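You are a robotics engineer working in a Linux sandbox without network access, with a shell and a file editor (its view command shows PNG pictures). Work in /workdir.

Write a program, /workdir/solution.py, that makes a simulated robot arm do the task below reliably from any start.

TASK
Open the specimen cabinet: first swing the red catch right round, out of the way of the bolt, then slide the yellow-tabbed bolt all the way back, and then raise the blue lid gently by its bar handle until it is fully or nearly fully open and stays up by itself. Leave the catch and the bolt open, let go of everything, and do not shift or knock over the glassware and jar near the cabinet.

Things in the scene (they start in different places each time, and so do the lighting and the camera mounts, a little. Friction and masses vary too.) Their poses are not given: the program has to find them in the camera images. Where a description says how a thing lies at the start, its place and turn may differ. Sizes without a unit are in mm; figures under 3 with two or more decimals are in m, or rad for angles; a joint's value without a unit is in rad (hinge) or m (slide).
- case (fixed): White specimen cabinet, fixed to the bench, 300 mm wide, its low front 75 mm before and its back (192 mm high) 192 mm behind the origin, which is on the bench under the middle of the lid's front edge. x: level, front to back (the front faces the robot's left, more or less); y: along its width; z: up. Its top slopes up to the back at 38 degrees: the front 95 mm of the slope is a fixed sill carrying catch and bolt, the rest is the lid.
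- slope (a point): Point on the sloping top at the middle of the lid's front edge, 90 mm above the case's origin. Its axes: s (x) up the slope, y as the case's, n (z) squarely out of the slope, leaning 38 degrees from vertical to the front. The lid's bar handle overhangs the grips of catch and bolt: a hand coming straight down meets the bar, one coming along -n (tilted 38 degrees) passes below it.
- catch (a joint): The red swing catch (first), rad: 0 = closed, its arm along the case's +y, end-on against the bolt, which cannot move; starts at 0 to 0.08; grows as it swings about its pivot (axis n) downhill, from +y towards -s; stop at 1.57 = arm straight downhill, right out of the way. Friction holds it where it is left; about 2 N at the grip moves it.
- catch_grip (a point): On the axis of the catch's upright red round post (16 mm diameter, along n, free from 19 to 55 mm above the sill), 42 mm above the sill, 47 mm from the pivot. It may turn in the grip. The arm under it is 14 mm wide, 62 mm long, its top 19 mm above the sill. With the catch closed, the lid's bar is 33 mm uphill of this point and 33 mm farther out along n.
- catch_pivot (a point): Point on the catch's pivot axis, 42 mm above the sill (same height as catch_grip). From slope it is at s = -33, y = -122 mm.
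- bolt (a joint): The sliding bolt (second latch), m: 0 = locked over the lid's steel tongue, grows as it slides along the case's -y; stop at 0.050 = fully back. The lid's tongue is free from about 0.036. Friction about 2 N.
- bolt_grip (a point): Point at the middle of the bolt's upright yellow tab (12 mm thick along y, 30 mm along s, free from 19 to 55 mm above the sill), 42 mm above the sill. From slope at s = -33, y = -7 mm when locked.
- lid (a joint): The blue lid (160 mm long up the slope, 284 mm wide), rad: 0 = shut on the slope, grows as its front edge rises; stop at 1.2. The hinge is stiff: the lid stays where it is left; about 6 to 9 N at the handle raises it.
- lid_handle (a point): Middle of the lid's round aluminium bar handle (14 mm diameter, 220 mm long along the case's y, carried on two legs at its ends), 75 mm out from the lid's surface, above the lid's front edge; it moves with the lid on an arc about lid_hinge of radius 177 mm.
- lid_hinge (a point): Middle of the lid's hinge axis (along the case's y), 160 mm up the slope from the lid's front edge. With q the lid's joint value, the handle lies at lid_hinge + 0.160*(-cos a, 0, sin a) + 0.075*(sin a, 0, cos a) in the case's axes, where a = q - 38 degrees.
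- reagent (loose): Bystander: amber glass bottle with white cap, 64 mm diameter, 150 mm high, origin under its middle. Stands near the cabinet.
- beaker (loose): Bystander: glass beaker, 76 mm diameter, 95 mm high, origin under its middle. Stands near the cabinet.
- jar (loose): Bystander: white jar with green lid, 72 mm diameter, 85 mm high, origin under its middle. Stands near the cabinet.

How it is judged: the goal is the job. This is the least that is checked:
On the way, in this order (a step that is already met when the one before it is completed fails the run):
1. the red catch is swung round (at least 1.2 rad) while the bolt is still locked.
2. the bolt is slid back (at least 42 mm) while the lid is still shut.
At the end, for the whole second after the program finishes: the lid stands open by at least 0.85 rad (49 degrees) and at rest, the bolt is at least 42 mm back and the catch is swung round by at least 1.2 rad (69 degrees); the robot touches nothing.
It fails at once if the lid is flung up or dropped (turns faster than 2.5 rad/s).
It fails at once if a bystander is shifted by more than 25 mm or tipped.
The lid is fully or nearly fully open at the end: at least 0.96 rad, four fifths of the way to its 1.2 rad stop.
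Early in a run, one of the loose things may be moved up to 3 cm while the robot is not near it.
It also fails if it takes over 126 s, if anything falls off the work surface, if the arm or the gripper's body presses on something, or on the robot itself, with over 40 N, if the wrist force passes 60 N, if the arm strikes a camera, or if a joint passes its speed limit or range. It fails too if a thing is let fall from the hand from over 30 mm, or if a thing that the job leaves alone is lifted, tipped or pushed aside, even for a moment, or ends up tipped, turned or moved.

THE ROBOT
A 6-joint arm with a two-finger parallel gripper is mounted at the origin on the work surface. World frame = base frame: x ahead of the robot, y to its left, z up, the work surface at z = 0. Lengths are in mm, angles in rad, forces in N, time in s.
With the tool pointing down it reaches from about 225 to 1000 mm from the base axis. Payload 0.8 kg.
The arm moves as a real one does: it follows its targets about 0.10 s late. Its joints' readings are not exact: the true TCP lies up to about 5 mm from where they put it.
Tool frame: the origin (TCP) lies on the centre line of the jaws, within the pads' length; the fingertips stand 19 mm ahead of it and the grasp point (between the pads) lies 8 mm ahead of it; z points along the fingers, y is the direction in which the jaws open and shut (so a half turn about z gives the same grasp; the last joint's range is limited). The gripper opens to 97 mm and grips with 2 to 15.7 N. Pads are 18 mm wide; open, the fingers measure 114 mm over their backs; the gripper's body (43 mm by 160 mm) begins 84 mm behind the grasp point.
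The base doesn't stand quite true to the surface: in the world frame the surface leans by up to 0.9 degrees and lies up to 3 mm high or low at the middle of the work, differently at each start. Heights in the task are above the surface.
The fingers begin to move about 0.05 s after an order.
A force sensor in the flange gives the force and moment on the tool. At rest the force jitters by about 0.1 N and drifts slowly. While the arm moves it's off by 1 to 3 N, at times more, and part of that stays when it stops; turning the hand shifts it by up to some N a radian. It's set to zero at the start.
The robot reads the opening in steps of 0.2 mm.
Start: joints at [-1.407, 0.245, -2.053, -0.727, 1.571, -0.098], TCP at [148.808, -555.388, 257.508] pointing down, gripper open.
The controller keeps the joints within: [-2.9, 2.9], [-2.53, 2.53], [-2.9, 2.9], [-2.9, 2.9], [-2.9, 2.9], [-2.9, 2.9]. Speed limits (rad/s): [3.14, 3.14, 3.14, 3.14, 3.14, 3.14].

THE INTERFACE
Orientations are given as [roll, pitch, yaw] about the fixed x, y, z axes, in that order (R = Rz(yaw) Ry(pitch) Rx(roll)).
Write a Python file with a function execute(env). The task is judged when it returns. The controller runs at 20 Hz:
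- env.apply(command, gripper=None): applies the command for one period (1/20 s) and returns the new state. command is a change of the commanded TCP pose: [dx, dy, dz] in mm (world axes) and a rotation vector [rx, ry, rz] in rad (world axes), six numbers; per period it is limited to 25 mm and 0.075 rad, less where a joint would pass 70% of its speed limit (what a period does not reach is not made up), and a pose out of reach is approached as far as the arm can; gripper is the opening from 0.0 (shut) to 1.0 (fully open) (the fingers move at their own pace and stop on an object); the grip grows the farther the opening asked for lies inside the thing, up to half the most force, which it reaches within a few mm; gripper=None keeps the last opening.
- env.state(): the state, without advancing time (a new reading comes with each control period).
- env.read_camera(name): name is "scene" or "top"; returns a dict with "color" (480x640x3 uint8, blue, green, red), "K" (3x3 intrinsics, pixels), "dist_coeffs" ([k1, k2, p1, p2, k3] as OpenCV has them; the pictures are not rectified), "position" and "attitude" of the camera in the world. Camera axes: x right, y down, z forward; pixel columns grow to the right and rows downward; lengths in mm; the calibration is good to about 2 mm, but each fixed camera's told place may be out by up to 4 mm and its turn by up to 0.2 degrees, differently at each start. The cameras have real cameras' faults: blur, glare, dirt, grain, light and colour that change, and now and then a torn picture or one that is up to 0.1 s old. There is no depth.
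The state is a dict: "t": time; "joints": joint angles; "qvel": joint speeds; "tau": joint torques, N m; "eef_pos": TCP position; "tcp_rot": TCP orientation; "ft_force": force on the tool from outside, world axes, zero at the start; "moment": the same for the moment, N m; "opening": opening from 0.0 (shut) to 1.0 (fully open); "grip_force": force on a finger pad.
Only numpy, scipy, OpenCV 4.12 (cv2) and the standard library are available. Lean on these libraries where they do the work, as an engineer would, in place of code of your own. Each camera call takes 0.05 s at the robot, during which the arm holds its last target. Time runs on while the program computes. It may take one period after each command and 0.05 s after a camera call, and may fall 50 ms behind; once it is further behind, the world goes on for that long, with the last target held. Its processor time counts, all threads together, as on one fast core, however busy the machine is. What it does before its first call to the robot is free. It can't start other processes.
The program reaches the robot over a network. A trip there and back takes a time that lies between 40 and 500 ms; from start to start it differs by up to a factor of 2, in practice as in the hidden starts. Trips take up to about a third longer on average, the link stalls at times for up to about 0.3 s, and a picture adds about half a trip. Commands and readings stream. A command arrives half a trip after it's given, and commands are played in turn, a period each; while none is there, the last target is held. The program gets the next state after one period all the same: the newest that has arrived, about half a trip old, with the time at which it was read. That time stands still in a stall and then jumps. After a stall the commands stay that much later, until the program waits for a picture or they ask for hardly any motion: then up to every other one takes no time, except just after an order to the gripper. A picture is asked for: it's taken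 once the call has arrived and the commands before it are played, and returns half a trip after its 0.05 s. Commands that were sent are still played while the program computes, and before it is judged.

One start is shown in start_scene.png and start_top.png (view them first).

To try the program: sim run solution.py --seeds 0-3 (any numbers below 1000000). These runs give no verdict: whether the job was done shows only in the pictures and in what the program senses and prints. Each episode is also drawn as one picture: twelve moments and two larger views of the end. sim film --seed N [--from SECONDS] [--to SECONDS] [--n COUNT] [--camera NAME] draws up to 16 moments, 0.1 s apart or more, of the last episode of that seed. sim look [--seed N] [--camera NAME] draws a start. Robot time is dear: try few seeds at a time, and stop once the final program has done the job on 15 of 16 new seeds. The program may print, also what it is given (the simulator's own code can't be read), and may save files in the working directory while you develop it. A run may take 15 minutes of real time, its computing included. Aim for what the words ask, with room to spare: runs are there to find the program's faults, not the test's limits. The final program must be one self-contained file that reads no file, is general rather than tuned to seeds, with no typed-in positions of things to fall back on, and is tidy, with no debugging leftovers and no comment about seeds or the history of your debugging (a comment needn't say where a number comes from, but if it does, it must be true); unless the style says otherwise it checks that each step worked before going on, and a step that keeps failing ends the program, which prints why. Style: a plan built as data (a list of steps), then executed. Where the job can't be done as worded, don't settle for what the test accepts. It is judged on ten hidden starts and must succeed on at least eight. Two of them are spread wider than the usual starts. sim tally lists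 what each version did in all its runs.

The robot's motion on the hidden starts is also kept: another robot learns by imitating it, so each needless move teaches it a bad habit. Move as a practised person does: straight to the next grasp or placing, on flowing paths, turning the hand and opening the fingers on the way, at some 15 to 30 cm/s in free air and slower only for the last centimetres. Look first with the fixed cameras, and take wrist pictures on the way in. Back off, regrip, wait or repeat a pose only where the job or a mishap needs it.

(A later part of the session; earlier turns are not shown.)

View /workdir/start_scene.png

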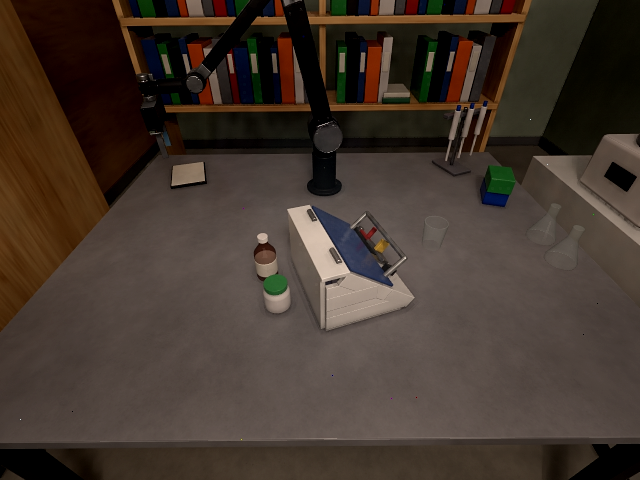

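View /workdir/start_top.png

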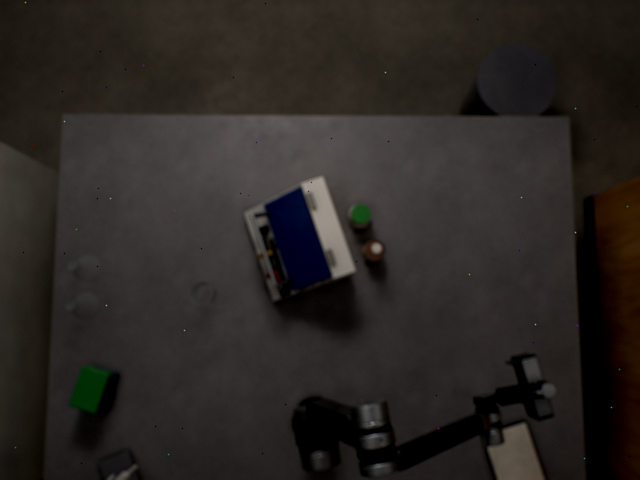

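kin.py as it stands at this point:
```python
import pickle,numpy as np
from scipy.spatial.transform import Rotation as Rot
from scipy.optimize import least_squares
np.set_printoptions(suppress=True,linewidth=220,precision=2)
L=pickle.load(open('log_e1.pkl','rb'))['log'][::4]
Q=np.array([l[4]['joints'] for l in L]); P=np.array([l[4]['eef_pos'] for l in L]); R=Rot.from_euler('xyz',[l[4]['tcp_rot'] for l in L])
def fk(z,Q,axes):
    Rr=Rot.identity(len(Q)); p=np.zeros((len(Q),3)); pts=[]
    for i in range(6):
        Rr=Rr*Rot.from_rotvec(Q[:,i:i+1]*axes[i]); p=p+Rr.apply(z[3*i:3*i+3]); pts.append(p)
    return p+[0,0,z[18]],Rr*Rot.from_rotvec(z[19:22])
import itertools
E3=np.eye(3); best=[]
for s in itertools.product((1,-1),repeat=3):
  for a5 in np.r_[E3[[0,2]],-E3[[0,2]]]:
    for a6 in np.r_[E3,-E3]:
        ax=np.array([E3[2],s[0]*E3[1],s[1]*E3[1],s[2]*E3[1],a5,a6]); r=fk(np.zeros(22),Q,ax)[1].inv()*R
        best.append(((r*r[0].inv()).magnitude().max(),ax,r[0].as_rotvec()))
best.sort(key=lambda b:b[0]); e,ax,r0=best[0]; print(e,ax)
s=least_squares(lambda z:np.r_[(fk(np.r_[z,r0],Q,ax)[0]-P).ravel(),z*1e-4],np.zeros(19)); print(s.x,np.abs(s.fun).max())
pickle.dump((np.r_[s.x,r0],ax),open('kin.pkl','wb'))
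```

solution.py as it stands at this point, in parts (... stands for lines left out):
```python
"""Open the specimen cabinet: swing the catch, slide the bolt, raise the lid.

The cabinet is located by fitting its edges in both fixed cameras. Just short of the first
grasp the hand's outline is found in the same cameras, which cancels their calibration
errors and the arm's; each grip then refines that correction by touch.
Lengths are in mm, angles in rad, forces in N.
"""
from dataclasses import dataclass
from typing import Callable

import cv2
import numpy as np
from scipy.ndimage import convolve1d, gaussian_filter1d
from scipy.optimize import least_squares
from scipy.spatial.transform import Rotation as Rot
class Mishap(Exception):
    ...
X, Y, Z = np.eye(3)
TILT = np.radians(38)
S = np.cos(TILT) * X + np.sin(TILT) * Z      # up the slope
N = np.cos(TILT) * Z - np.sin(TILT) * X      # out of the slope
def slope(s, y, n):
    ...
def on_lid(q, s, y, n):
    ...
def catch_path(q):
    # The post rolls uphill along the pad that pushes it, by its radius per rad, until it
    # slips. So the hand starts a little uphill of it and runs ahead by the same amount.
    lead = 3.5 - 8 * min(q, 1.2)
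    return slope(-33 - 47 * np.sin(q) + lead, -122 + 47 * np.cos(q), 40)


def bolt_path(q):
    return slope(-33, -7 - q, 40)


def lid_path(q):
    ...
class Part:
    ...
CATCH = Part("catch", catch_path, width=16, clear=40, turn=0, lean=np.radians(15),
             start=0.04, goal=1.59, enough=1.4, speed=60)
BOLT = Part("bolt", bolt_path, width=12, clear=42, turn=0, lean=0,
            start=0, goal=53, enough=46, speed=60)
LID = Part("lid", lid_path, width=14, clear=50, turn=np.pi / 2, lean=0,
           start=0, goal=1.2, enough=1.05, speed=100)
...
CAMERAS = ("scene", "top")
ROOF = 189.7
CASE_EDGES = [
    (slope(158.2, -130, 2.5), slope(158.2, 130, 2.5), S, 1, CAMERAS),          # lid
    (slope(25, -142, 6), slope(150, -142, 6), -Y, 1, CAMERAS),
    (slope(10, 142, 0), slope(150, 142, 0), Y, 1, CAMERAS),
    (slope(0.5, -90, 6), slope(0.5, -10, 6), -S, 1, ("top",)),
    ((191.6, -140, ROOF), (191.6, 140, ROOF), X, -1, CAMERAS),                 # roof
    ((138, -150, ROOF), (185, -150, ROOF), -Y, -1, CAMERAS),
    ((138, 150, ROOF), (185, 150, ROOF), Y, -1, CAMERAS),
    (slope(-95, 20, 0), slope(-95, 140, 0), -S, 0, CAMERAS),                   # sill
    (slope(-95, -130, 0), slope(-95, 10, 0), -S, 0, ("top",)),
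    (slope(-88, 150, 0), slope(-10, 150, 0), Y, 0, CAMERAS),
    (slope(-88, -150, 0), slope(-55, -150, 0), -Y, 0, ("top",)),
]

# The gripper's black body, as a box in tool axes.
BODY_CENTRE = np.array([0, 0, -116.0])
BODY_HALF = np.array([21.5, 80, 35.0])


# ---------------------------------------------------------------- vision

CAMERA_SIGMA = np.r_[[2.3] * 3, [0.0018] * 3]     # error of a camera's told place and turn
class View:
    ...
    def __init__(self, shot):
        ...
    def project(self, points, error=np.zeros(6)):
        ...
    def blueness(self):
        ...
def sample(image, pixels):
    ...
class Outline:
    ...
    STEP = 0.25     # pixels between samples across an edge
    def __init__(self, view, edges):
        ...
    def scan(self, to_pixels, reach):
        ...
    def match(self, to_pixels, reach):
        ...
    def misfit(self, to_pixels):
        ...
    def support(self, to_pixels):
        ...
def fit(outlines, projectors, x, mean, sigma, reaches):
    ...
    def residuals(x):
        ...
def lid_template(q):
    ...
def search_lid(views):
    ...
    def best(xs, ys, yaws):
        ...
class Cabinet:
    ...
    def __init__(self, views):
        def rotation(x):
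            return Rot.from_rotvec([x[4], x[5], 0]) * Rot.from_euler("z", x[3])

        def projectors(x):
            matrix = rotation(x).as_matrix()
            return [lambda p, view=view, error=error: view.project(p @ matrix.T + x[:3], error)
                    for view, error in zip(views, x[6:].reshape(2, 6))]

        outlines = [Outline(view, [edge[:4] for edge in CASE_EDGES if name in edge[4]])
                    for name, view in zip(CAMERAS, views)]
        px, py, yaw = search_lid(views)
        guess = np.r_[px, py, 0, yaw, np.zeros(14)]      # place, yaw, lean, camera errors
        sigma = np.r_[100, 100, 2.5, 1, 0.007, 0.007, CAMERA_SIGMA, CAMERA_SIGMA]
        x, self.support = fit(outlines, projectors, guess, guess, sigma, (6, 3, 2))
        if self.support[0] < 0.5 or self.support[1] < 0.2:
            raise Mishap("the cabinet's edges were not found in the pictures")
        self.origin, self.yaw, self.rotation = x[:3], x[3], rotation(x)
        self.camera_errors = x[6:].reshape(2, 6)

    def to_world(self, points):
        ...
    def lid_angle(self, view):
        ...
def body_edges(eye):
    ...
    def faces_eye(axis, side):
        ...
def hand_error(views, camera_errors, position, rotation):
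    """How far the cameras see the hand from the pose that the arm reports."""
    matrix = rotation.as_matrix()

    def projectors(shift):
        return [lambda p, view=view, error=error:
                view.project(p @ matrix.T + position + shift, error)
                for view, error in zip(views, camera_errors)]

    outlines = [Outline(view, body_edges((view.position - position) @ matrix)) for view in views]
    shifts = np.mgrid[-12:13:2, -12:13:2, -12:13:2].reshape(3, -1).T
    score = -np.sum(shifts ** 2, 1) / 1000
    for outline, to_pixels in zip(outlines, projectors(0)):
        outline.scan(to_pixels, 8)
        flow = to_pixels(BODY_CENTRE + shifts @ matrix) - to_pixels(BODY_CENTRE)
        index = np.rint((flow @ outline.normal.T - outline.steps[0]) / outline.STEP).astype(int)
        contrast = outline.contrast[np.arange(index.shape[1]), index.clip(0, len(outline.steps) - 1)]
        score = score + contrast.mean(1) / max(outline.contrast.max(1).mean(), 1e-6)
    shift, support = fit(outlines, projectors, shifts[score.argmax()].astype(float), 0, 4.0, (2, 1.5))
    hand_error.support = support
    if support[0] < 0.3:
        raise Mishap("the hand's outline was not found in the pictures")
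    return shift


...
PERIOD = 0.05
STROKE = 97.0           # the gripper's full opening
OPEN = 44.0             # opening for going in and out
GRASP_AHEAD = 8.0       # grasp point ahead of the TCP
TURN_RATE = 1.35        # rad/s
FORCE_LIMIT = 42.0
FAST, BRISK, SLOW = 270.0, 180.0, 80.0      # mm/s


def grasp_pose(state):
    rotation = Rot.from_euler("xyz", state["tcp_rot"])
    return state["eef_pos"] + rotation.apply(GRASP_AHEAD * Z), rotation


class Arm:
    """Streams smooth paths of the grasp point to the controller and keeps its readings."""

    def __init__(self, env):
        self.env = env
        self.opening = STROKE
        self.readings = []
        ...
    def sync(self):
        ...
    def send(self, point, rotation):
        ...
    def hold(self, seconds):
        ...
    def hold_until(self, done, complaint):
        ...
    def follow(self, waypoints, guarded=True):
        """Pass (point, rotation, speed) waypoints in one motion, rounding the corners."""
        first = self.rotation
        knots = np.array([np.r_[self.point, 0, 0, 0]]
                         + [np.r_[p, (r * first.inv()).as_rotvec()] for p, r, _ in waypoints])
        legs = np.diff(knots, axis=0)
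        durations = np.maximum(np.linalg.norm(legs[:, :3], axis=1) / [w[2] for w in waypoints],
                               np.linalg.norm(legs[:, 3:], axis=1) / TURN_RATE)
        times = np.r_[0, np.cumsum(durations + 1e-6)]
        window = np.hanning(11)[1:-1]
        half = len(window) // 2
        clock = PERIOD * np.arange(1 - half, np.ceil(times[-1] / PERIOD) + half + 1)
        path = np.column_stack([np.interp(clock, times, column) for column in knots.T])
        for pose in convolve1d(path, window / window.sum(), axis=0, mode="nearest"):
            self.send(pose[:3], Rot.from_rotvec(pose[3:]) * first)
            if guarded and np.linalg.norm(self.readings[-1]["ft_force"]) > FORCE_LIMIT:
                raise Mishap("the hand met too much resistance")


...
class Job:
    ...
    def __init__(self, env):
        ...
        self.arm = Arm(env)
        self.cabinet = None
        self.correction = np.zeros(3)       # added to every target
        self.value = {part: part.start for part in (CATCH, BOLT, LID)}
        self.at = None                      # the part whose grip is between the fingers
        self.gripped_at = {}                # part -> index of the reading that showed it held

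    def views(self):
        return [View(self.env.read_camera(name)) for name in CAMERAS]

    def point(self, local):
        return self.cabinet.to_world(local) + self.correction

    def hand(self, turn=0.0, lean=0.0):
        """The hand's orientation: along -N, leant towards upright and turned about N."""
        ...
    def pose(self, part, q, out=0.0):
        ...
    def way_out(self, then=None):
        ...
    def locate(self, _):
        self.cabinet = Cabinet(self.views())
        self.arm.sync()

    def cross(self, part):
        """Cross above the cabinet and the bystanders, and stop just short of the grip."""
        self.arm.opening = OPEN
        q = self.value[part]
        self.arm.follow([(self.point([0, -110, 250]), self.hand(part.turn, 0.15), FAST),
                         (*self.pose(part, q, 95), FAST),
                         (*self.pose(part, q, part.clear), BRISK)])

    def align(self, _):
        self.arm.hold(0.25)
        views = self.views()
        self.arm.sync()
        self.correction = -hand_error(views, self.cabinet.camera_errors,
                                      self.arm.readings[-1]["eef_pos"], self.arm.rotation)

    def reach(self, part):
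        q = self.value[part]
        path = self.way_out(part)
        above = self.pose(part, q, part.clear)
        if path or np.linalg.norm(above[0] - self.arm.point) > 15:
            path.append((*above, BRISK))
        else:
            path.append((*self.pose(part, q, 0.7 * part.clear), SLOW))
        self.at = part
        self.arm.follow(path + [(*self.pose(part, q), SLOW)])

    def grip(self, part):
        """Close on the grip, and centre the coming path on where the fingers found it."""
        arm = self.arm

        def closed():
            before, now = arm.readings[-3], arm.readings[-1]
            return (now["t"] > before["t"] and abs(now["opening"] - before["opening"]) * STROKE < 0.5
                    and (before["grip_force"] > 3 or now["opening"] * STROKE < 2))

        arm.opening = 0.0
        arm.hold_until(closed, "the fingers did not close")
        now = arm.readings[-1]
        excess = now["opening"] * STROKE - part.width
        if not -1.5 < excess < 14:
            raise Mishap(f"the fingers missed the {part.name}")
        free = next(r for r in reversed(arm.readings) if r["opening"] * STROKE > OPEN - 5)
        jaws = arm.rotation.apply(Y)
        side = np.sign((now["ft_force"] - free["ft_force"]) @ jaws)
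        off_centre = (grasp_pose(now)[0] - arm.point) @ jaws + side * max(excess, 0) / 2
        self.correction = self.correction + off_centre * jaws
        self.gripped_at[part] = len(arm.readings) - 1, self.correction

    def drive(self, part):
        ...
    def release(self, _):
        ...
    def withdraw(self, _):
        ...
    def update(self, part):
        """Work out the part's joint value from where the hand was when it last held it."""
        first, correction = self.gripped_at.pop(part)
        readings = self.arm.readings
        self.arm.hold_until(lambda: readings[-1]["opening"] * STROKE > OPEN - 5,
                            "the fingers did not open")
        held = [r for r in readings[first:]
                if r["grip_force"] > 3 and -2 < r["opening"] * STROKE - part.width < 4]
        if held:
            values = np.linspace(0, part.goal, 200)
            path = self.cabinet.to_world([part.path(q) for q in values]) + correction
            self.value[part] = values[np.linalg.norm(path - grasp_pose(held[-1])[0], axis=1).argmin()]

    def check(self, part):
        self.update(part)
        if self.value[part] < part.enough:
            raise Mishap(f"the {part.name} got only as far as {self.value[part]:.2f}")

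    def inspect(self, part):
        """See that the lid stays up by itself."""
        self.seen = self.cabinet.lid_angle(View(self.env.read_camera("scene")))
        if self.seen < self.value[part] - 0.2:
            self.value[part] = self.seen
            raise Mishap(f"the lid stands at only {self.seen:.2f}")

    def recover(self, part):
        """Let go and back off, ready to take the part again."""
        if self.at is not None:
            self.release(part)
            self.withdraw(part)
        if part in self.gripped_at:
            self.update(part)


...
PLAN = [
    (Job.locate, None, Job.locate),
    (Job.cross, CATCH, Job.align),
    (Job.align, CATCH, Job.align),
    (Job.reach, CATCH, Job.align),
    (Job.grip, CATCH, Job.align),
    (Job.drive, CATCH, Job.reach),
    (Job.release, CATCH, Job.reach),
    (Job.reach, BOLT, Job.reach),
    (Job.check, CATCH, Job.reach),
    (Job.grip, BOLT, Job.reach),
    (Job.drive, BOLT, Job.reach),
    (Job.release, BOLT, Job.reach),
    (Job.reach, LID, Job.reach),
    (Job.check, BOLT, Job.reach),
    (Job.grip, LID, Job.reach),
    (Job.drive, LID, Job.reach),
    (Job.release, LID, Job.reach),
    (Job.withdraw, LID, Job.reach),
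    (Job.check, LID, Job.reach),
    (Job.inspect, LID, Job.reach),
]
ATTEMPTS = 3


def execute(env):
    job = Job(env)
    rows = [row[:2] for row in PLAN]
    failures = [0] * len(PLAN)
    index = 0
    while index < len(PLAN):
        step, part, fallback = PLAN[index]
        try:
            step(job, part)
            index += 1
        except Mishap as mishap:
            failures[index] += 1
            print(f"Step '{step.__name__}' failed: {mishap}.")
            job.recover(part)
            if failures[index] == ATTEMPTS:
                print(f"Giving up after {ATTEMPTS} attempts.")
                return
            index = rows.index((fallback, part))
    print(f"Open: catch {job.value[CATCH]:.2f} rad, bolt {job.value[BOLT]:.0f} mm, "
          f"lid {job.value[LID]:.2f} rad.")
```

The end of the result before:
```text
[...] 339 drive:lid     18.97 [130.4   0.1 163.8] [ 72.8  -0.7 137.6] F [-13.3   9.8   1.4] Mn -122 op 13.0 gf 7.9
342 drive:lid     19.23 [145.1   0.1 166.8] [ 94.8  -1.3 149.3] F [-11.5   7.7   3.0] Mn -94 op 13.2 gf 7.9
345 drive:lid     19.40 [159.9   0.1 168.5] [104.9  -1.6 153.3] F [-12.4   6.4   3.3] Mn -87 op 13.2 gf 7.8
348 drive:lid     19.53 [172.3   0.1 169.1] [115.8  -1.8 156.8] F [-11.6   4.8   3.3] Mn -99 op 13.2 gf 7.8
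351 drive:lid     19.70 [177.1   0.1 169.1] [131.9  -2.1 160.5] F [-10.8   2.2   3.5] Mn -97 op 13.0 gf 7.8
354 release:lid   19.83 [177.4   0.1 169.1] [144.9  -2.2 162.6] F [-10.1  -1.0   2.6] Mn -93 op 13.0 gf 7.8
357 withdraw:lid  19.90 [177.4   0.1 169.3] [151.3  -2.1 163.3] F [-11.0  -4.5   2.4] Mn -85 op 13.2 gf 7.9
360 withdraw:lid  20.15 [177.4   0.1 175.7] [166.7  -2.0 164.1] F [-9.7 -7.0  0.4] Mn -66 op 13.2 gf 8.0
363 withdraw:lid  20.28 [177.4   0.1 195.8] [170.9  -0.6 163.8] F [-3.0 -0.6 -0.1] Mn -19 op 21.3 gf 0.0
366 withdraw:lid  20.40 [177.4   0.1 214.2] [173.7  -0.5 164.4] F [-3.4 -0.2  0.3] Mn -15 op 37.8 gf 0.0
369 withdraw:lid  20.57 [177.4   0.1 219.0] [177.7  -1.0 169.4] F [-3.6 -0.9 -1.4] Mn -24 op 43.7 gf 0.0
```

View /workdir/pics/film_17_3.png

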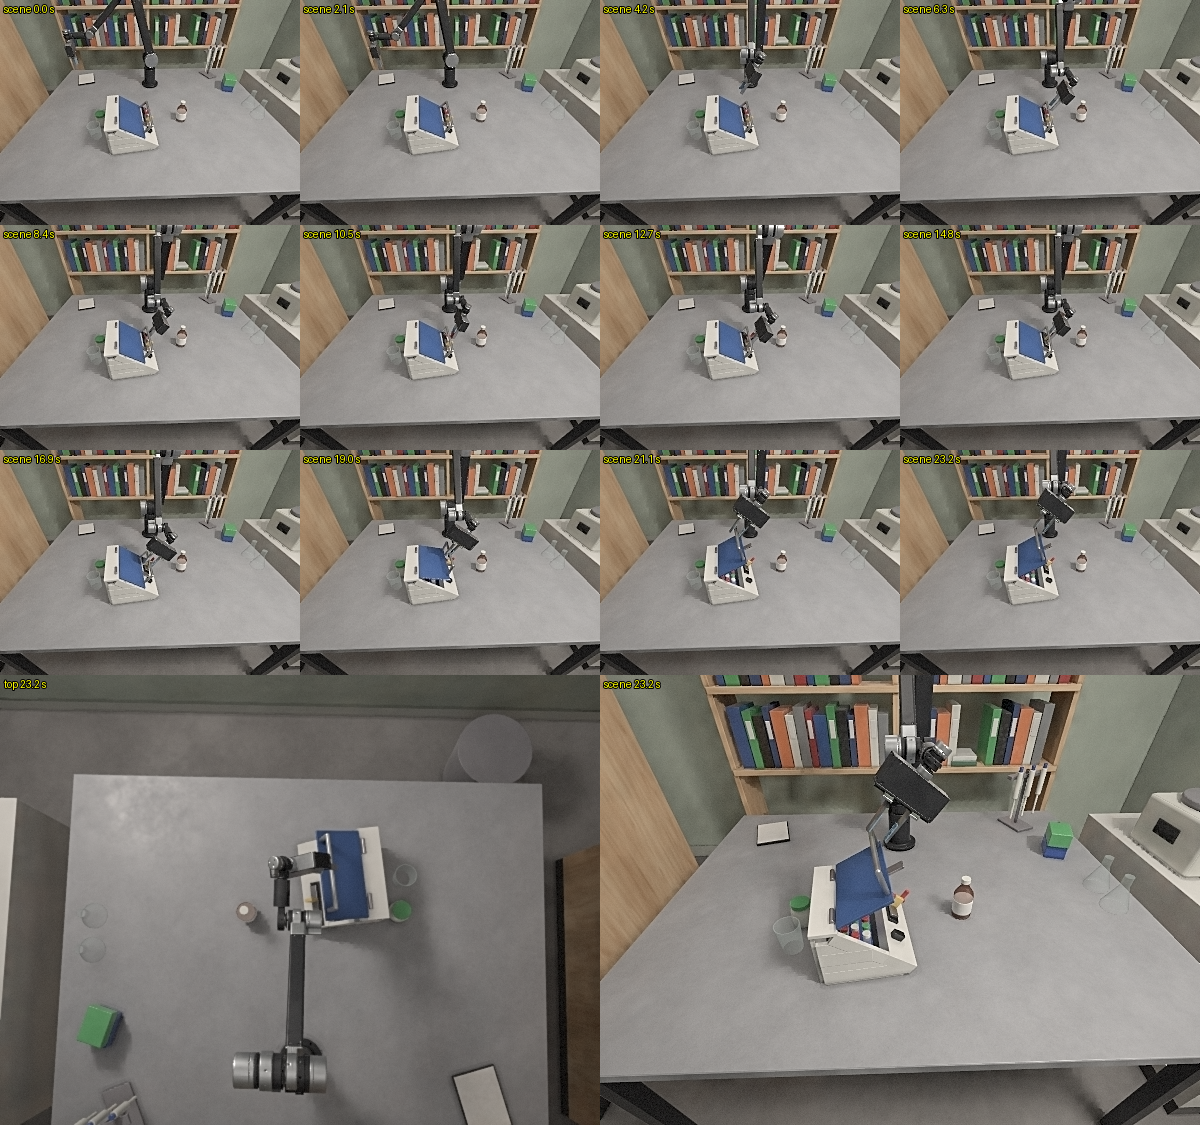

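```bash
cd /workdir; cat > t6.py <<'E'
import solution as so
from solution import *
import pickle,glob
np.set_printoptions(suppress=True,linewidth=220,precision=1,floatmode='fixed')
ims=[]
for f in sorted(glob.glob('logs/*.pkl')):
    d=pickle.load(open(f,'rb')); P=d['P']; B=d['B']
    c=Cabinet([View(p[2]) for p in P[:2]]); vs=[View(p[2]) for p in P[2:4]]; st=P[3][3]; R=grasp_pose(st)[1]; m=R.as_matrix()
    e=hand_error(vs,c.camera_errors,st['eef_pos'],R); out=[]
    for v,ce in zip(vs,c.camera_errors):
        tp=lambda p:v.project(p@m.T+st['eef_pos']+e,ce)
        for ed in body_edges((v.position-st['eef_pos'])@m):
            o=Outline(v,[ed]); o.match(tp,2.5); g=np.sum((o.found-o.pixels)*o.normal,1)[o.seen]
            mid=(ed[0]+ed[1])/2-BODY_CENTRE; out.append(''.join('0+-'[int(np.sign(round(k)))] for k in mid)+' %5.2f'%(np.median(g) if len(g) else 9))
        out.append('|')
        cx,cy=tp(BODY_CENTRE).astype(int); h=40; z=6
        im=(255*(cv2.resize(v.image[cy-h:cy+h,cx-h:cx+h],(480,480),interpolation=cv2.INTER_CUBIC)/255)**.7).astype(np.uint8)
        for a,b,*_ in body_edges((v.position-st['eef_pos'])@m): cv2.line(im,*[tuple(np.rint((tp(k)-[cx-h,cy-h]+.5)*z-.5).astype(int)) for k in(a,b)],(0,255,0))
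        ims.append(im)
    print(f[5:],e@B,np.array(hand_error.support)*100,*out)
ims=ims[-16:]
cv2.imwrite('pics/a.png',np.vstack([np.hstack(ims[k:k+4]) for k in range(0,len(ims)-3,4)]))
E
python3 t6.py
```

View /workdir/pics/a.png

```text
12768_-321.pkl [-2.4 -0.5  2.0] [93.5 66.1] 0+- -0.00 0-+  0.06 +0+ -0.19 -0-  0.08 ++0 -0.34 --0 -0.04 | 0++  0.86 0--  0.83 +0+  0.55 -0-  0.35 +-0  0.24 -+0  0.81 |
12793_-391.pkl [-5.2  0.3  2.8] [80.6 82.3] 0+- -0.19 0-+  0.06 +0+  0.24 -0-  0.16 ++0 -0.39 --0 -0.18 | 0++  0.73 0--  0.52 +0+  0.11 -0-  0.28 +-0  0.13 -+0  0.18 |
12870_-205.pkl [-3.0  1.6  2.6] [74.2 51.6] 0+- -0.38 0-+  0.08 +0+  0.01 -0- -0.06 ++0 -0.43 --0 -0.27 | 0++  0.11 0--  0.48 +0+  0.12 -0-  2.18 +-0  0.03 -+0  0.21 |
12914_-15.pkl [-3.1 -1.7  0.1] [74.2 61.3] 0+- -1.32 0-+ -1.23 +0+ -0.06 -0-  0.22 ++0 -0.34 --0 -0.52 | 0++ -0.50 0--  0.08 +0+  0.38 -0- -0.00 +-0  0.14 -+0  2.02 |
```

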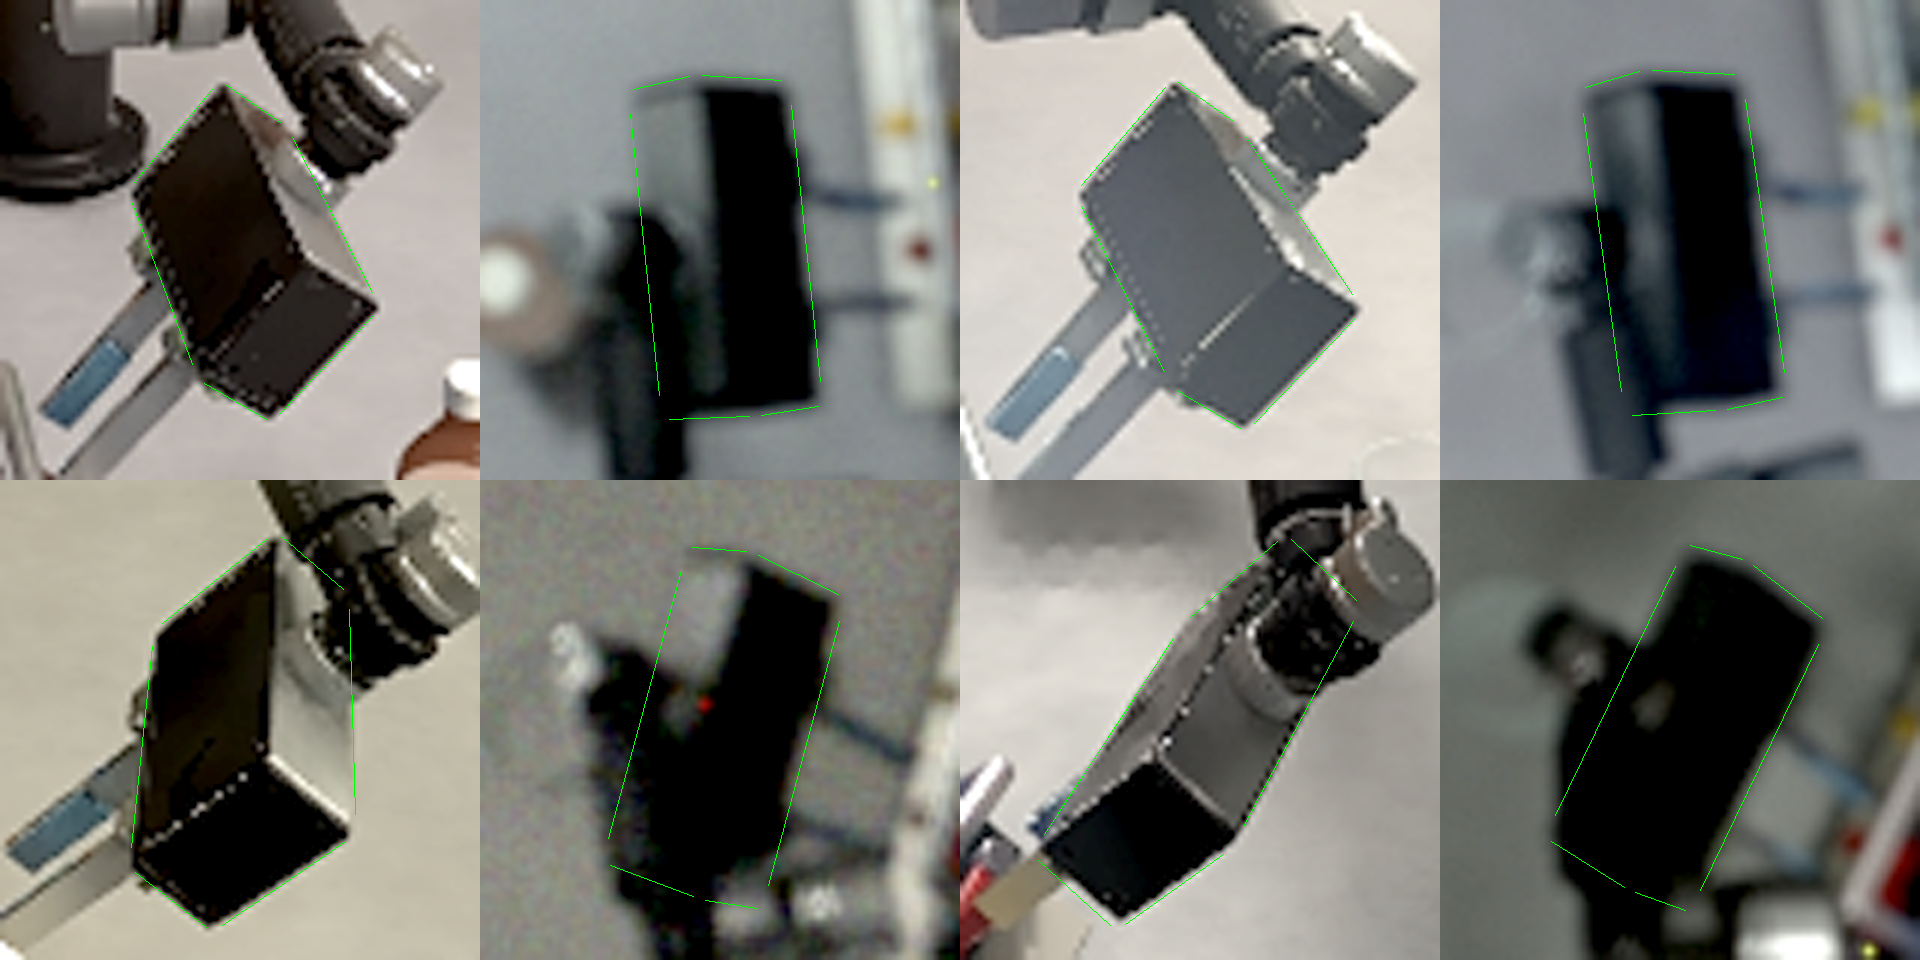

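```bash
cd /workdir; python3 - <<'E'
s=open('solution.py').read()
s=s.replace("47 * np.cos(q), 40)","47 * np.cos(q), 42)").replace("-7 - q, 40)","-7 - q, 42)")
s=s.replace("goal=1.59","goal=1.66").replace("goal=53","goal=56").replace("goal=1.2,","goal=1.23,").replace("width=14","width=13.5")
s=s.replace("[0, 0, -116.0]","[0, 0, -117.5]")
open('solution.py','w').write(s)
E
cat solution.py wrap.txt > dev.py; sim run dev.py --seeds 6-9 | grep -v "^ *printed\|drawn"; sim run dev.py --seeds 11 | grep -v "^ *printed\|drawn"
cat > t7.py <<'E'
import solution as so
from solution import *
import pickle,glob
np.set_printoptions(suppress=True,linewidth=220,precision=1,floatmode='fixed')
D=[]
for f in sorted(glob.glob('logs/*.pkl')):
    d=pickle.load(open(f,'rb')); P=d['P']; B=d['B']; L=d['L']
    c=Cabinet([View(p[2]) for p in P[:2]]); vs=[View(p[2]) for p in P if p[0].startswith('align')]; st=[p[3] for p in P if p[0].startswith('align')][-1]
    g=lambda n:(grasp_pose([l for l in L if l[0]=='grip:'+n][-1][3])[0]-d['o'])@B
    D.append((c,vs,st,B,np.array([g('lid')[0],g('bolt')[1]+7,0])))
for z in(-116,-118):
 for hz in(35,):
  for k in(1,2):
    so.BODY_CENTRE[2]=z; so.BODY_HALF[2]=hz; E=[];sup=[]
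    for c,vs,st,B,tr in D:
        if len(vs)<k: continue
        E.append(-hand_error(vs[:k],c.camera_errors[:k],st['eef_pos'],grasp_pose(st)[1])@B-tr); sup.append(hand_error.support[0])
    E=np.array(E); print(z,hz,k,'mean',E.mean(0),'sd',E.std(0),'s',E[:,0],'y',E[:,1],'sup',np.array(sup)*100)
print(np.array([d[4][:2] for d in D]).T)
E
python3 t7.py
```

```text
seed 6: ran (24.49 s, 0.15 s of it while the program computed)
  peaks (forces smoothed over 0.04 s; joint_speed as a share of its limit): {'wrist_N': 17.58, 'joint_speed': 0.46}
      1.5 locate: [ 627.5 -138.4    0.9] yaw -97 sup [0.96, 0.85]
      6.8 align:catch dcorr [ 2.4 -0.4 -0.3] op 43.9
      8.7 grip:catch dcorr [-0.0  1.6  0.0] op 16.7 dF [-2.8 14.8 -7.8] Mn -28
     12.5 check:catch value 1.57
     13.4 grip:bolt dcorr [-0.0  0.1 -0.0] op 12.1 dF [-0.1 -0.6  0.8] Mn 12
     17.3 check:bolt value 50.65
     18.3 grip:lid dcorr [ 0.6 -0.0  0.0] op 13.0 dF [ 1.9 -0.1  2.0] Mn 11
     22.0 check:lid value 1.16
     22.9 inspect:lid seen 1.14
    Open: catch 1.57 rad, bolt 51 mm, lid 1.16 rad.
    catch maxF 17 op 15.7..16.7 | bolt maxF 18 op 12.1..12.9 | lid maxF 19 op 13.0..13.8 | logs/12777_-270.pkl
seed 7: ran (23.88 s, 0.15 s of it while the program computed)
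  peaks (forces smoothed over 0.04 s; joint_speed as a share of its limit): {'wrist_N': 18.74, 'joint_speed': 0.46}
      1.2 locate: [613.8 138.2   2.6] yaw -89 sup [0.93, 0.91]
      6.9 align:catch dcorr [1.7 2.2 0.8] op 43.9
      8.6 grip:catch dcorr [-0.0  2.0 -0.0] op 15.9 dF [-2.4  8.5 -4.5] Mn -43
     12.5 check:catch value 1.58
     13.5 grip:bolt dcorr [0.0 0.2 0.0] op 12.1 dF [ 1.0 -0.9  3.0] Mn -26
     17.3 check:bolt value 50.09
     18.1 grip:lid dcorr [1.4 0.0 0.0] op 13.0 dF [  8.3 -10.5   9.6] Mn -115
     21.6 check:lid value 1.17
     22.3 inspect:lid seen 1.20
    Open: catch 1.58 rad, bolt 50 mm, lid 1.17 rad.
    catch maxF 16 op 15.9..16.7 | bolt maxF 15 op 12.1..12.1 | lid maxF 21 op 13.0..13.8 | logs/12589_-449.pkl
seed 8: ran (22.79 s, 0.16 s of it while the program computed)
  peaks (forces smoothed over 0.04 s; joint_speed as a share of its limit): {'wrist_N': 18.15, 'joint_speed': 0.47}
      1.1 locate: [580.2  -5.4  -1.2] yaw -92 sup [0.85, 0.82]
      6.0 align:catch dcorr [ 2.2 -4.2 -0.8] op 43.9
      7.8 grip:catch dcorr [-0.0  3.7  0.0] op 20.0 dF [-2.9 15.0 -7.3] Mn -29
     11.7 check:catch value 1.60
     12.5 grip:bolt dcorr [ 0.0  0.1 -0.0] op 12.1 dF [-0.0 -0.4  0.9] Mn 16
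     16.3 check:bolt value 50.09
     17.1 grip:lid dcorr [ 1.1  0.0 -0.0] op 13.0 dF [ 5.0 -4.7  4.8] Mn -35
     20.5 check:lid value 1.17
     21.3 inspect:lid seen 1.16
    Open: catch 1.60 rad, bolt 50 mm, lid 1.17 rad.
    catch maxF 19 op 15.7..20.0 | bolt maxF 18 op 12.1..12.1 | lid maxF 19 op 13.0..13.2 | logs/13046_-188.pkl
seed 9: ran (22.32 s, 0.17 s of it while the program computed)
  peaks (forces smoothed over 0.04 s; joint_speed as a share of its limit): {'wrist_N': 18.5, 'joint_speed': 0.46}
      1.1 locate: [ 573.0 -148.5    1.2] yaw -96 sup [0.99, 0.79]
      5.6 align:catch dcorr [ 3.2 -1.6 -4.3] op 43.9
      7.4 grip:catch dcorr [-0.0  1.6  0.0] op 16.9 dF [ -2.3  15.8 -10.6] Mn -16
     11.2 check:catch value 1.58
     12.0 grip:bolt dcorr [ 0.0  0.2 -0.0] op 12.1 dF [ 0.4 -0.9 -0.3] Mn 52
     15.9 check:bolt value 50.09
     16.7 grip:lid dcorr [ 1.6 -0.0 -0.0] op 13.0 dF [ 4.1 -3.4  3.9] Mn 7
     20.1 check:lid value 1.17
     20.8 inspect:lid seen 1.16
    Open: catch 1.58 rad, bolt 50 mm, lid 1.17 rad.
    catch maxF 19 op 15.7..16.9 | bolt maxF 18 op 12.1..12.5 | lid maxF 20 op 13.0..13.8 | logs/12846_-80.pkl
4 run
seed 11: ran (22.67 s, 0.14 s of it while the program computed)
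  peaks (forces smoothed over 0.04 s; joint_speed as a share of its limit): {'wrist_N': 20.06, 'joint_speed': 0.47}
      1.0 locate: [580.2 -58.1   0.4] yaw -111 sup [1.0, 0.83]
      6.1 align:catch dcorr [-0.4  4.5  0.0] op 43.9
      7.8 grip:catch dcorr [0.0 1.3 0.0] op 15.9 dF [-2.9  6.3 -3.2] Mn -61
     11.6 check:catch value 1.58
     12.4 grip:bolt dcorr [ 0.0  0.0 -0.0] op 12.1 dF [-0.2 -1.7  1.6] Mn -11
     16.1 check:bolt value 50.09
     17.1 grip:lid dcorr [-1.7  0.0 -0.0] op 13.0 dF [-10.5   0.6   5.7] Mn -38
     20.6 check:lid value 1.18
     21.1 inspect:lid seen 1.14
    Open: catch 1.58 rad, bolt 50 mm, lid 1.18 rad.
    catch maxF 15 op 15.9..16.5 | bolt maxF 13 op 12.1..12.1 | lid maxF 20 op 13.0..15.7 | logs/12599_17.pkl
1 run
-116 35 1 mean [-0.4 -1.3 -2.3] sd [1.3 1.4 0.8] s [-1.8  1.5  0.0  0.0 -2.6 -0.5 -1.6  0.6  1.1] y [-3.9 -2.3 -1.0 -1.0 -2.7  1.3 -0.2 -1.8 -0.5] sup [77.4 71.0 91.9 85.5 82.3 61.3 72.6 77.4 80.6]
-116 35 2 mean [-0.8 -2.1 -2.1] sd [1.3 0.8 1.5] s [-1.1  1.7 -0.7 -0.5 -2.0 -1.5 -2.5  0.9 -1.1] y [-2.2 -1.4 -1.3 -1.6 -1.8 -1.7 -1.7 -3.1 -3.7] sup [79.0 72.6 93.5 82.3 80.6 62.9 74.2 74.2 87.1]
-118 35 1 mean [-0.6 -1.9 -0.7] sd [1.3 1.4 0.9] s [-2.0  1.2 -0.2 -0.3 -2.9 -0.8 -2.0  0.4  0.9] y [-4.1 -3.2 -1.3 -1.7 -3.0  0.6 -0.8 -2.5 -0.9] sup [79.0 71.0 91.9 85.5 82.3 62.9 74.2 77.4 80.6]
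-118 35 2 mean [-0.9 -2.1 -0.3] sd [1.3 0.8 1.5] s [-1.6  1.7 -0.8 -0.6 -2.1 -1.6 -2.6  0.8 -1.1] y [-2.5 -1.3 -1.3 -1.9 -1.8 -1.7 -1.7 -3.1 -3.8] sup [79.0 74.2 93.5 83.9 80.6 61.3 74.2 75.8 85.5]
[[ 3.1 -2.1  3.1  2.9  7.3  4.8  5.5  2.2  3.4]
 [ 4.5  5.9  1.8  1.3  1.5  0.2  0.1  4.8 -0.4]]
```

```bash
cd /workdir; python3 - <<'E'
s=open('solution.py').read()
def rep(a,b):
    global s
    assert s.count(a)==1,a
    s=s.replace(a,b)
rep("lead = 3.5","lead = 2.5")
rep("[0, 0, -117.5]","[0, -1.5, -118.5]")
rep("# The gripper's black body, as a box in tool axes.","# The gripper's dark body as the cameras show it: a box in tool axes.")
rep("grasp the hand's outline is found in the same cameras, which cancels their calibration\nerrors and the arm's;","grasp the hand's outline is found in the scene camera, which cancels that camera's calibration\nerror and the arm's;")
rep('''    """How far the cameras see the hand from the pose that the arm reports."""''','''    """How far the cameras see the hand from the pose that the arm reports, and the support."""''')
rep('''    shift, support = fit(outlines, projectors, shifts[score.argmax()].astype(float), 0, 4.0, (2, 1.5))
    hand_error.support = support
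    if support[0] < 0.3:
        raise Mishap("the hand's outline was not found in the pictures")
    return shift
''','''    guess = shifts[score.argmax()].astype(float)
    shift, support = fit(outlines, projectors, guess, 0, 4.0, (2, 1.5))
    return shift, max(support)
''')
rep('''        contrast = outline.contrast[np.arange(index.shape[1]), index.clip(0, len(outline.steps) - 1)]
''','''        index = index.clip(0, len(outline.steps) - 1)
        contrast = outline.contrast[np.arange(index.shape[1]), index]
''')
rep('''        x, self.support = fit(outlines, projectors, guess, guess, sigma, (6, 3, 2))
        if self.support[0] < 0.5 or self.support[1] < 0.2:''','''        x, (scene_support, top_support) = fit(outlines, projectors, guess, guess, sigma, (6, 3, 2))
        if scene_support < 0.5 or top_support < 0.2:''')
rep('''                raise Mishap("the hand met too much resistance")''','''                self.follow([(*grasp_pose(self.readings[-1]), BRISK)], guarded=False)
                raise Mishap("the hand met too much resistance")''')
rep('''    def views(self):
        return [View(self.env.read_camera(name)) for name in CAMERAS]
''','''    def look(self, camera):
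        return View(self.env.read_camera(camera))
''')
rep("Cabinet(self.views())","Cabinet([self.look(camera) for camera in CAMERAS])")
rep('''        self.arm.hold(0.25)
        views = self.views()
        self.arm.sync()
        self.correction = -hand_error(views, self.cabinet.camera_errors,
                                      self.arm.readings[-1]["eef_pos"], self.arm.rotation)
''','''        """See where the hand really is; the top camera helps if the scene view is unclear."""
        self.arm.hold(0.2)
        views = []
        for camera in CAMERAS:
            views.append(self.look(camera))
            self.arm.sync()
            error, support = hand_error(views, self.cabinet.camera_errors,
                                        self.arm.readings[-1]["eef_pos"], self.arm.rotation)
            if support > 0.35:
                self.correction = -error
                return
        raise Mishap("the hand's outline was not found in the pictures")
''')
rep('''        q = self.value[part]
        path = self.way_out(part)
        above = self.pose(part, q, part.clear)
        if path or np.linalg.norm(above[0] - self.arm.point) > 15:
            path.append((*above, BRISK))
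        else:
            path.append((*self.pose(part, q, 0.7 * part.clear), SLOW))
''','''        """Leave the last grip and bring the open fingers round this one."""
        q = self.value[part]
        path = self.way_out(part)
        point, rotation = self.pose(part, q, part.clear)
        if part is BOLT and (rotation * self.arm.rotation.inv()).magnitude() > 1:
            path.append((*self.pose(part, q, 70), BRISK))       # turn back above the bar
        if np.linalg.norm(point - self.arm.point) > 15:
            path.append((point, rotation, BRISK))
        else:
            path.append((*self.pose(part, q, 0.7 * part.clear), SLOW))
''')
rep("len(arm.readings) - 1, self.correction","len(arm.readings) - 1")
rep('''        first, correction = self.gripped_at.pop(part)
        readings = self.arm.readings
        self.arm.hold_until(lambda: readings[-1]["opening"] * STROKE > OPEN - 5,
                            "the fingers did not open")
        held = [r for r in readings[first:]
''','''        held = [r for r in self.arm.readings[self.gripped_at.pop(part):]
''')
rep('''            path = self.cabinet.to_world([part.path(q) for q in values]) + correction
            self.value[part] = values[np.linalg.norm(path - grasp_pose(held[-1])[0], axis=1).argmin()]
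''','''            gaps = self.point([part.path(q) for q in values]) - grasp_pose(held[-1])[0]
            self.value[part] = values[np.linalg.norm(gaps, axis=1).argmin()]
''')
rep('''    def check(self, part):
        self.update(part)''','''    def await_open(self):
        self.arm.hold_until(lambda: is_open(self.arm.readings[-1]), "the fingers did not open")

    def check(self, part):
        self.await_open()
        self.update(part)''')
rep('if r["opening"] * STROKE > OPEN - 5)','if is_open(r))')
rep('''class Arm:''','''def is_open(state):
    return state["opening"] * STROKE > OPEN - 5


class Arm:''')
rep('''        self.seen = self.cabinet.lid_angle(View(self.env.read_camera("scene")))
        if self.seen < self.value[part] - 0.2:
            self.value[part] = self.seen
            raise Mishap(f"the lid stands at only {self.seen:.2f}")''','''        seen = self.cabinet.lid_angle(self.look("scene"))
        if seen < self.value[part] - 0.2:
            self.value[part] = seen
            raise Mishap(f"the lid stands at only {seen:.2f}")''')
rep('''            self.withdraw(part)
        if part in''','''            self.withdraw(part)
            self.await_open()
        if part in''')
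rep('''def execute(env):
    job = Job(env)
    rows''','''def run(job):
    """Work through the plan, taking a part again after a mishap."""
    rows''')
rep('''                print(f"Giving up after {ATTEMPTS} attempts.")
                return
            index = rows.index((fallback, part))
''','''                raise
            index = rows.index((fallback, part))


def execute(env):
    job = Job(env)
    try:
        run(job)
    except Mishap as mishap:
        print(f"Giving up: {mishap}.")
        return
''')
open('solution.py','w').write(s)
w=open('wrap.txt').read().replace(" sup {np.round(job.cabinet.support,2).tolist()}","")
open('wrap.txt','w').write(w)
E
sed -i 's/E.append(-hand_error(\(.*\))@B-tr); sup.append(hand_error.support\[0\])/e,u=hand_error(\1); E.append(-e@B-tr); sup.append(u)/; s/for z in(-116,-118)/for z in(-118.5,)/' t7.py; python3 t7.py
cat > kin3.py <<'E'
exec(open('kin.py').read().split('import itertools')[0])
import solution as so
from solution import slope,S,Y,N,CATCH,BOLT,LID
z,ax=pickle.load(open('kin.pkl','rb'))
class C: pass
for X in(520,620,740):
 for Yy in(-200,200):
  for yaw in(-122,-60):
    j=so.Job.__new__(so.Job); c=so.Cabinet.__new__(so.Cabinet); c.origin=np.array([X,Yy,0.]); c.yaw=np.radians(yaw); c.rotation=Rot.from_euler('z',c.yaw); j.cabinet=c; j.correction=0
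    q=Q[25].copy(); o=[]; QQ=[]
    for part,v in((CATCH,0),(CATCH,.8),(CATCH,1.66),(BOLT,0),(BOLT,56),(LID,0),(LID,.6),(LID,1.23)):
        p,R_=j.pose(part,v); p=p-R_.apply([0,0,8])
        def f(q):
            a,b=fk(z,q[None],ax); return np.r_[a[0]-p,200*(b*R_.inv()).as_rotvec()[0]]
        if not QQ and abs(np.arctan2(Yy,X)-c.yaw)>2.35: q[5]=-.5
        q=least_squares(f,q).x; QQ.append(q)
        j5=p-R_.apply([0,0,192]); a4=Rot.from_euler('z',q[0])*Rot.from_euler('y',q[1]-q[2]+q[3]); j4=j5-a4.apply([0,0,147.5])
        if (part,v) in((CATCH,.8),(CATCH,1.66),(LID,1.23)): o.append(str(c.rotation.inv().apply(j4-c.origin).round()))
    QQ=np.array(QQ); print(X,Yy,yaw,'maxq',np.abs(QQ).max(0),'j4',*o)
E
python3 kin3.py
```

```text
-118.5 35 1 mean [-1.1 -1.3 -0.6] sd [1.4 1.3 1.0] s [-2.6  0.9 -0.7 -0.7 -3.5 -1.1 -2.7  0.3  0.3] y [-3.4 -2.7 -0.7 -1.2 -2.4  1.0 -0.3 -1.8 -0.4] sup [79.0 71.0 91.9 87.1 82.3 62.9 72.6 77.4 82.3]
-118.5 35 2 mean [-1.0 -0.7  0.1] sd [1.3 0.8 1.4] s [-2.0  1.7 -0.8 -0.7 -2.1 -1.6 -2.6  0.6 -1.2] y [-1.5  0.2  0.1 -0.5 -0.4 -0.3 -0.3 -1.5 -2.4] sup [79.0 79.0 93.5 85.5 82.3 77.4 74.2 79.0 85.5]
[[ 3.1 -2.1  3.1  2.9  7.3  4.8  5.5  2.2  3.4]
 [ 4.5  5.9  1.8  1.3  1.5  0.2  0.1  4.8 -0.4]]
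520 -200 -122 maxq [0.31 0.57 2.34 1.09 1.22 2.1 ] j4 [-121. -217.  289.] [-107. -255.  282.] [ -54. -141.  519.]
520 -200 -60 maxq [0.5  0.84 2.72 2.4  1.37 1.  ] j4 [-290. -170.  188.] [-291. -198.  203.] [-187.  -79.  415.]
520 200 -122 maxq [0.6  0.64 1.93 0.61 1.41 2.11] j4 [ -67. -147.  321.] [ -47. -181.  307.] [ 11. -76. 570.]
520 200 -60 maxq [0.61 0.58 2.53 1.47 1.17 1.67] j4 [-171. -236.  259.] [-162. -273.  258.] [-104. -146.  481.]
620 -200 -122 maxq [0.27 0.69 2.09 0.92 1.22 2.12] j4 [-119. -216.  290.] [-105. -254.  282.] [ -48. -138.  524.]
620 -200 -60 maxq [0.39 0.77 2.49 2.08 1.33 0.95] j4 [-284. -180.  192.] [-283. -212.  207.] [-183.  -86.  418.]
620 200 -122 maxq [0.52 0.78 1.71 0.5  1.39 2.16] j4 [ -70. -155.  319.] [ -51. -191.  305.] [  8. -81. 568.]
620 200 -60 maxq [0.51 0.68 2.33 1.38 1.17 1.55] j4 [-186. -237.  250.] [-178. -274.  251.] [-113. -144.  473.]
740 -200 -122 maxq [0.23 0.86 1.75 0.72 1.22 2.14] j4 [-117. -215.  291.] [-103. -253.  283.] [ -43. -135.  528.]
740 -200 -60 maxq [0.31 0.83 2.2  1.8  1.3  0.9 ] j4 [-279. -187.  195.] [-276. -221.  210.] [-180.  -92.  421.]
740 200 -122 maxq [0.45 0.97 1.38 0.36 1.36 2.2 ] j4 [ -74. -163.  317.] [ -55. -200.  304.] [  5. -87. 565.]
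740 200 -60 maxq [0.42 0.81 2.07 1.24 1.17 1.45] j4 [-199. -236.  242.] [-192. -272.  245.] [-121. -142.  467.]
```

```bash
cd /workdir; cat > injA.txt <<'E'

_done=set()
def INJECT(job,name,part):
    if (name,part) in _done: return
    _done.add((name,part))
    if name=='reach' and part is CATCH: job.correction=job.correction+job.cabinet.rotation.apply(-22*S)
E
cat > injB.txt <<'E'

_done=set()
def INJECT(job,name,part):
    if name=='drive':
        if part not in _done:
            _done.add(part)
            job.arm.follow=lambda w,guarded=True:(Arm.follow(job.arm,w[:12]),job.arm.__dict__.pop('follow'))
E
sed 's/> 2.35 else/> 1.0 else/' solution.py | cat - wrap.txt injA.txt > devA.py; cat solution.py wrap.txt injB.txt > devB.py; sim run devA.py --seeds 10; sim run devB.py --seeds 5
```

```text
seed 10: ran (26.25 s, 0.16 s of it while the program computed)
  peaks (forces smoothed over 0.04 s; joint_speed as a share of its limit): {'wrist_N': 18.9, 'joint_speed': 0.47}
  printed:
      1.1 locate: [595.8 -34.6  -0.5] yaw -105
      5.5 align:catch dcorr [ 4.8 -1.6 -0.7] op 43.9
      7.7 grip:catch dcorr [0.0 0.0 0.0] op 0.6 dF [ 0.6  0.2 -0.3] Mn -4
    Step 'grip' failed: the fingers missed the catch.
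      9.2 align:catch dcorr [21.5 -0.6  2.0] op 43.9
     11.1 grip:catch dcorr [0.0 4.0 0.0] op 18.8 dF [-6.4 15.7 -4.9] Mn 35
     15.0 check:catch value 1.57
     15.9 grip:bolt dcorr [-0.0  0.4  0.0] op 12.1 dF [ 0.3 -1.1  1.4] Mn 63
     19.7 check:bolt value 50.09
     20.6 grip:lid dcorr [ 0.8 -0.0 -0.0] op 13.0 dF [ 6.0 -5.2  5.3] Mn -19
     24.0 check:lid value 1.18
     24.7 inspect:lid seen 1.16
    Open: catch 1.57 rad, bolt 50 mm, lid 1.18 rad.
    catch maxF 18 op 15.5..18.8 | bolt maxF 14 op 12.1..12.1 | lid maxF 20 op 13.0..13.8 | logs/12793_-186.pkl
seed 10 drawn, picture: /workdir/pics/film_23_10.png
1 run
seed 5: stopped at 23.58 s: the program stopped with an error, or used up its computing time (23.58 s, 0.09 s of it while the program computed)
  peaks (forces smoothed over 0.04 s; joint_speed as a share of its limit): {'wrist_N': 16.42, 'joint_speed': 0.46}
  printed:
    Traceback (most recent call last):
      File "/workdir/devB.py", line 617, in execute
        _exec(E()); j=G['job']
        ~~~~~^^^^^
      File "/workdir/devB.py", line 577, in execute
        run(job)
        ~~~^^^^^
      File "/workdir/devB.py", line 563, in run
        step(job, part)
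        ~~~~^^^^^^^^^^^
      File "/workdir/devB.py", line 601, in w
        try: f(job,part)
             ~^^^^^^^^^^
      File "/workdir/devB.py", line 506, in check
        self.update(part)
        ~~~~~~~~~~~^^^^^^
      File "/workdir/devB.py", line 494, in update
        held = [r for r in self.arm.readings[self.gripped_at.pop(part):]
                                             ~~~~~~~~~~~~~~~~~~~^^^^^^
    KeyError: Part(name='catch', path=<function catch_path at 0x7f3efc1cda80>, width=16, clear=40, turn=0, lean=np.float64(0.2617993877991494), start=0.04, goal=1.66, enough=1.4, speed=60)
      1.1 locate: [565.7 -19.6  -1.0] yaw -97
      5.4 align:catch dcorr [1.9 0.8 0.3] op 43.9
      7.0 grip:catch dcorr [-0.0  0.8  0.0] op 15.9 dF [-3.4  7.7 -4.5] Mn -6
     10.0 check:catch value 0.83
    Step 'check' failed: the catch got only as far as 0.83.
     13.1 grip:catch dcorr [ 0.0 -0.4  0.0] op 15.9 dF [ 0.6 -0.6  1.3] Mn 33
     16.2 check:catch value 1.59
     17.0 grip:bolt dcorr [-0.0 -0.3  0.0] op 12.1 dF [-0.7 -0.9  1.2] Mn -4
     20.3 check:bolt value 24.48
    Step 'check' failed: the bolt got only as far as 24.48.
     23.4 check:catch value 1.59
seed 5 drawn, picture: /workdir/pics/film_24_5.png
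1 run
```

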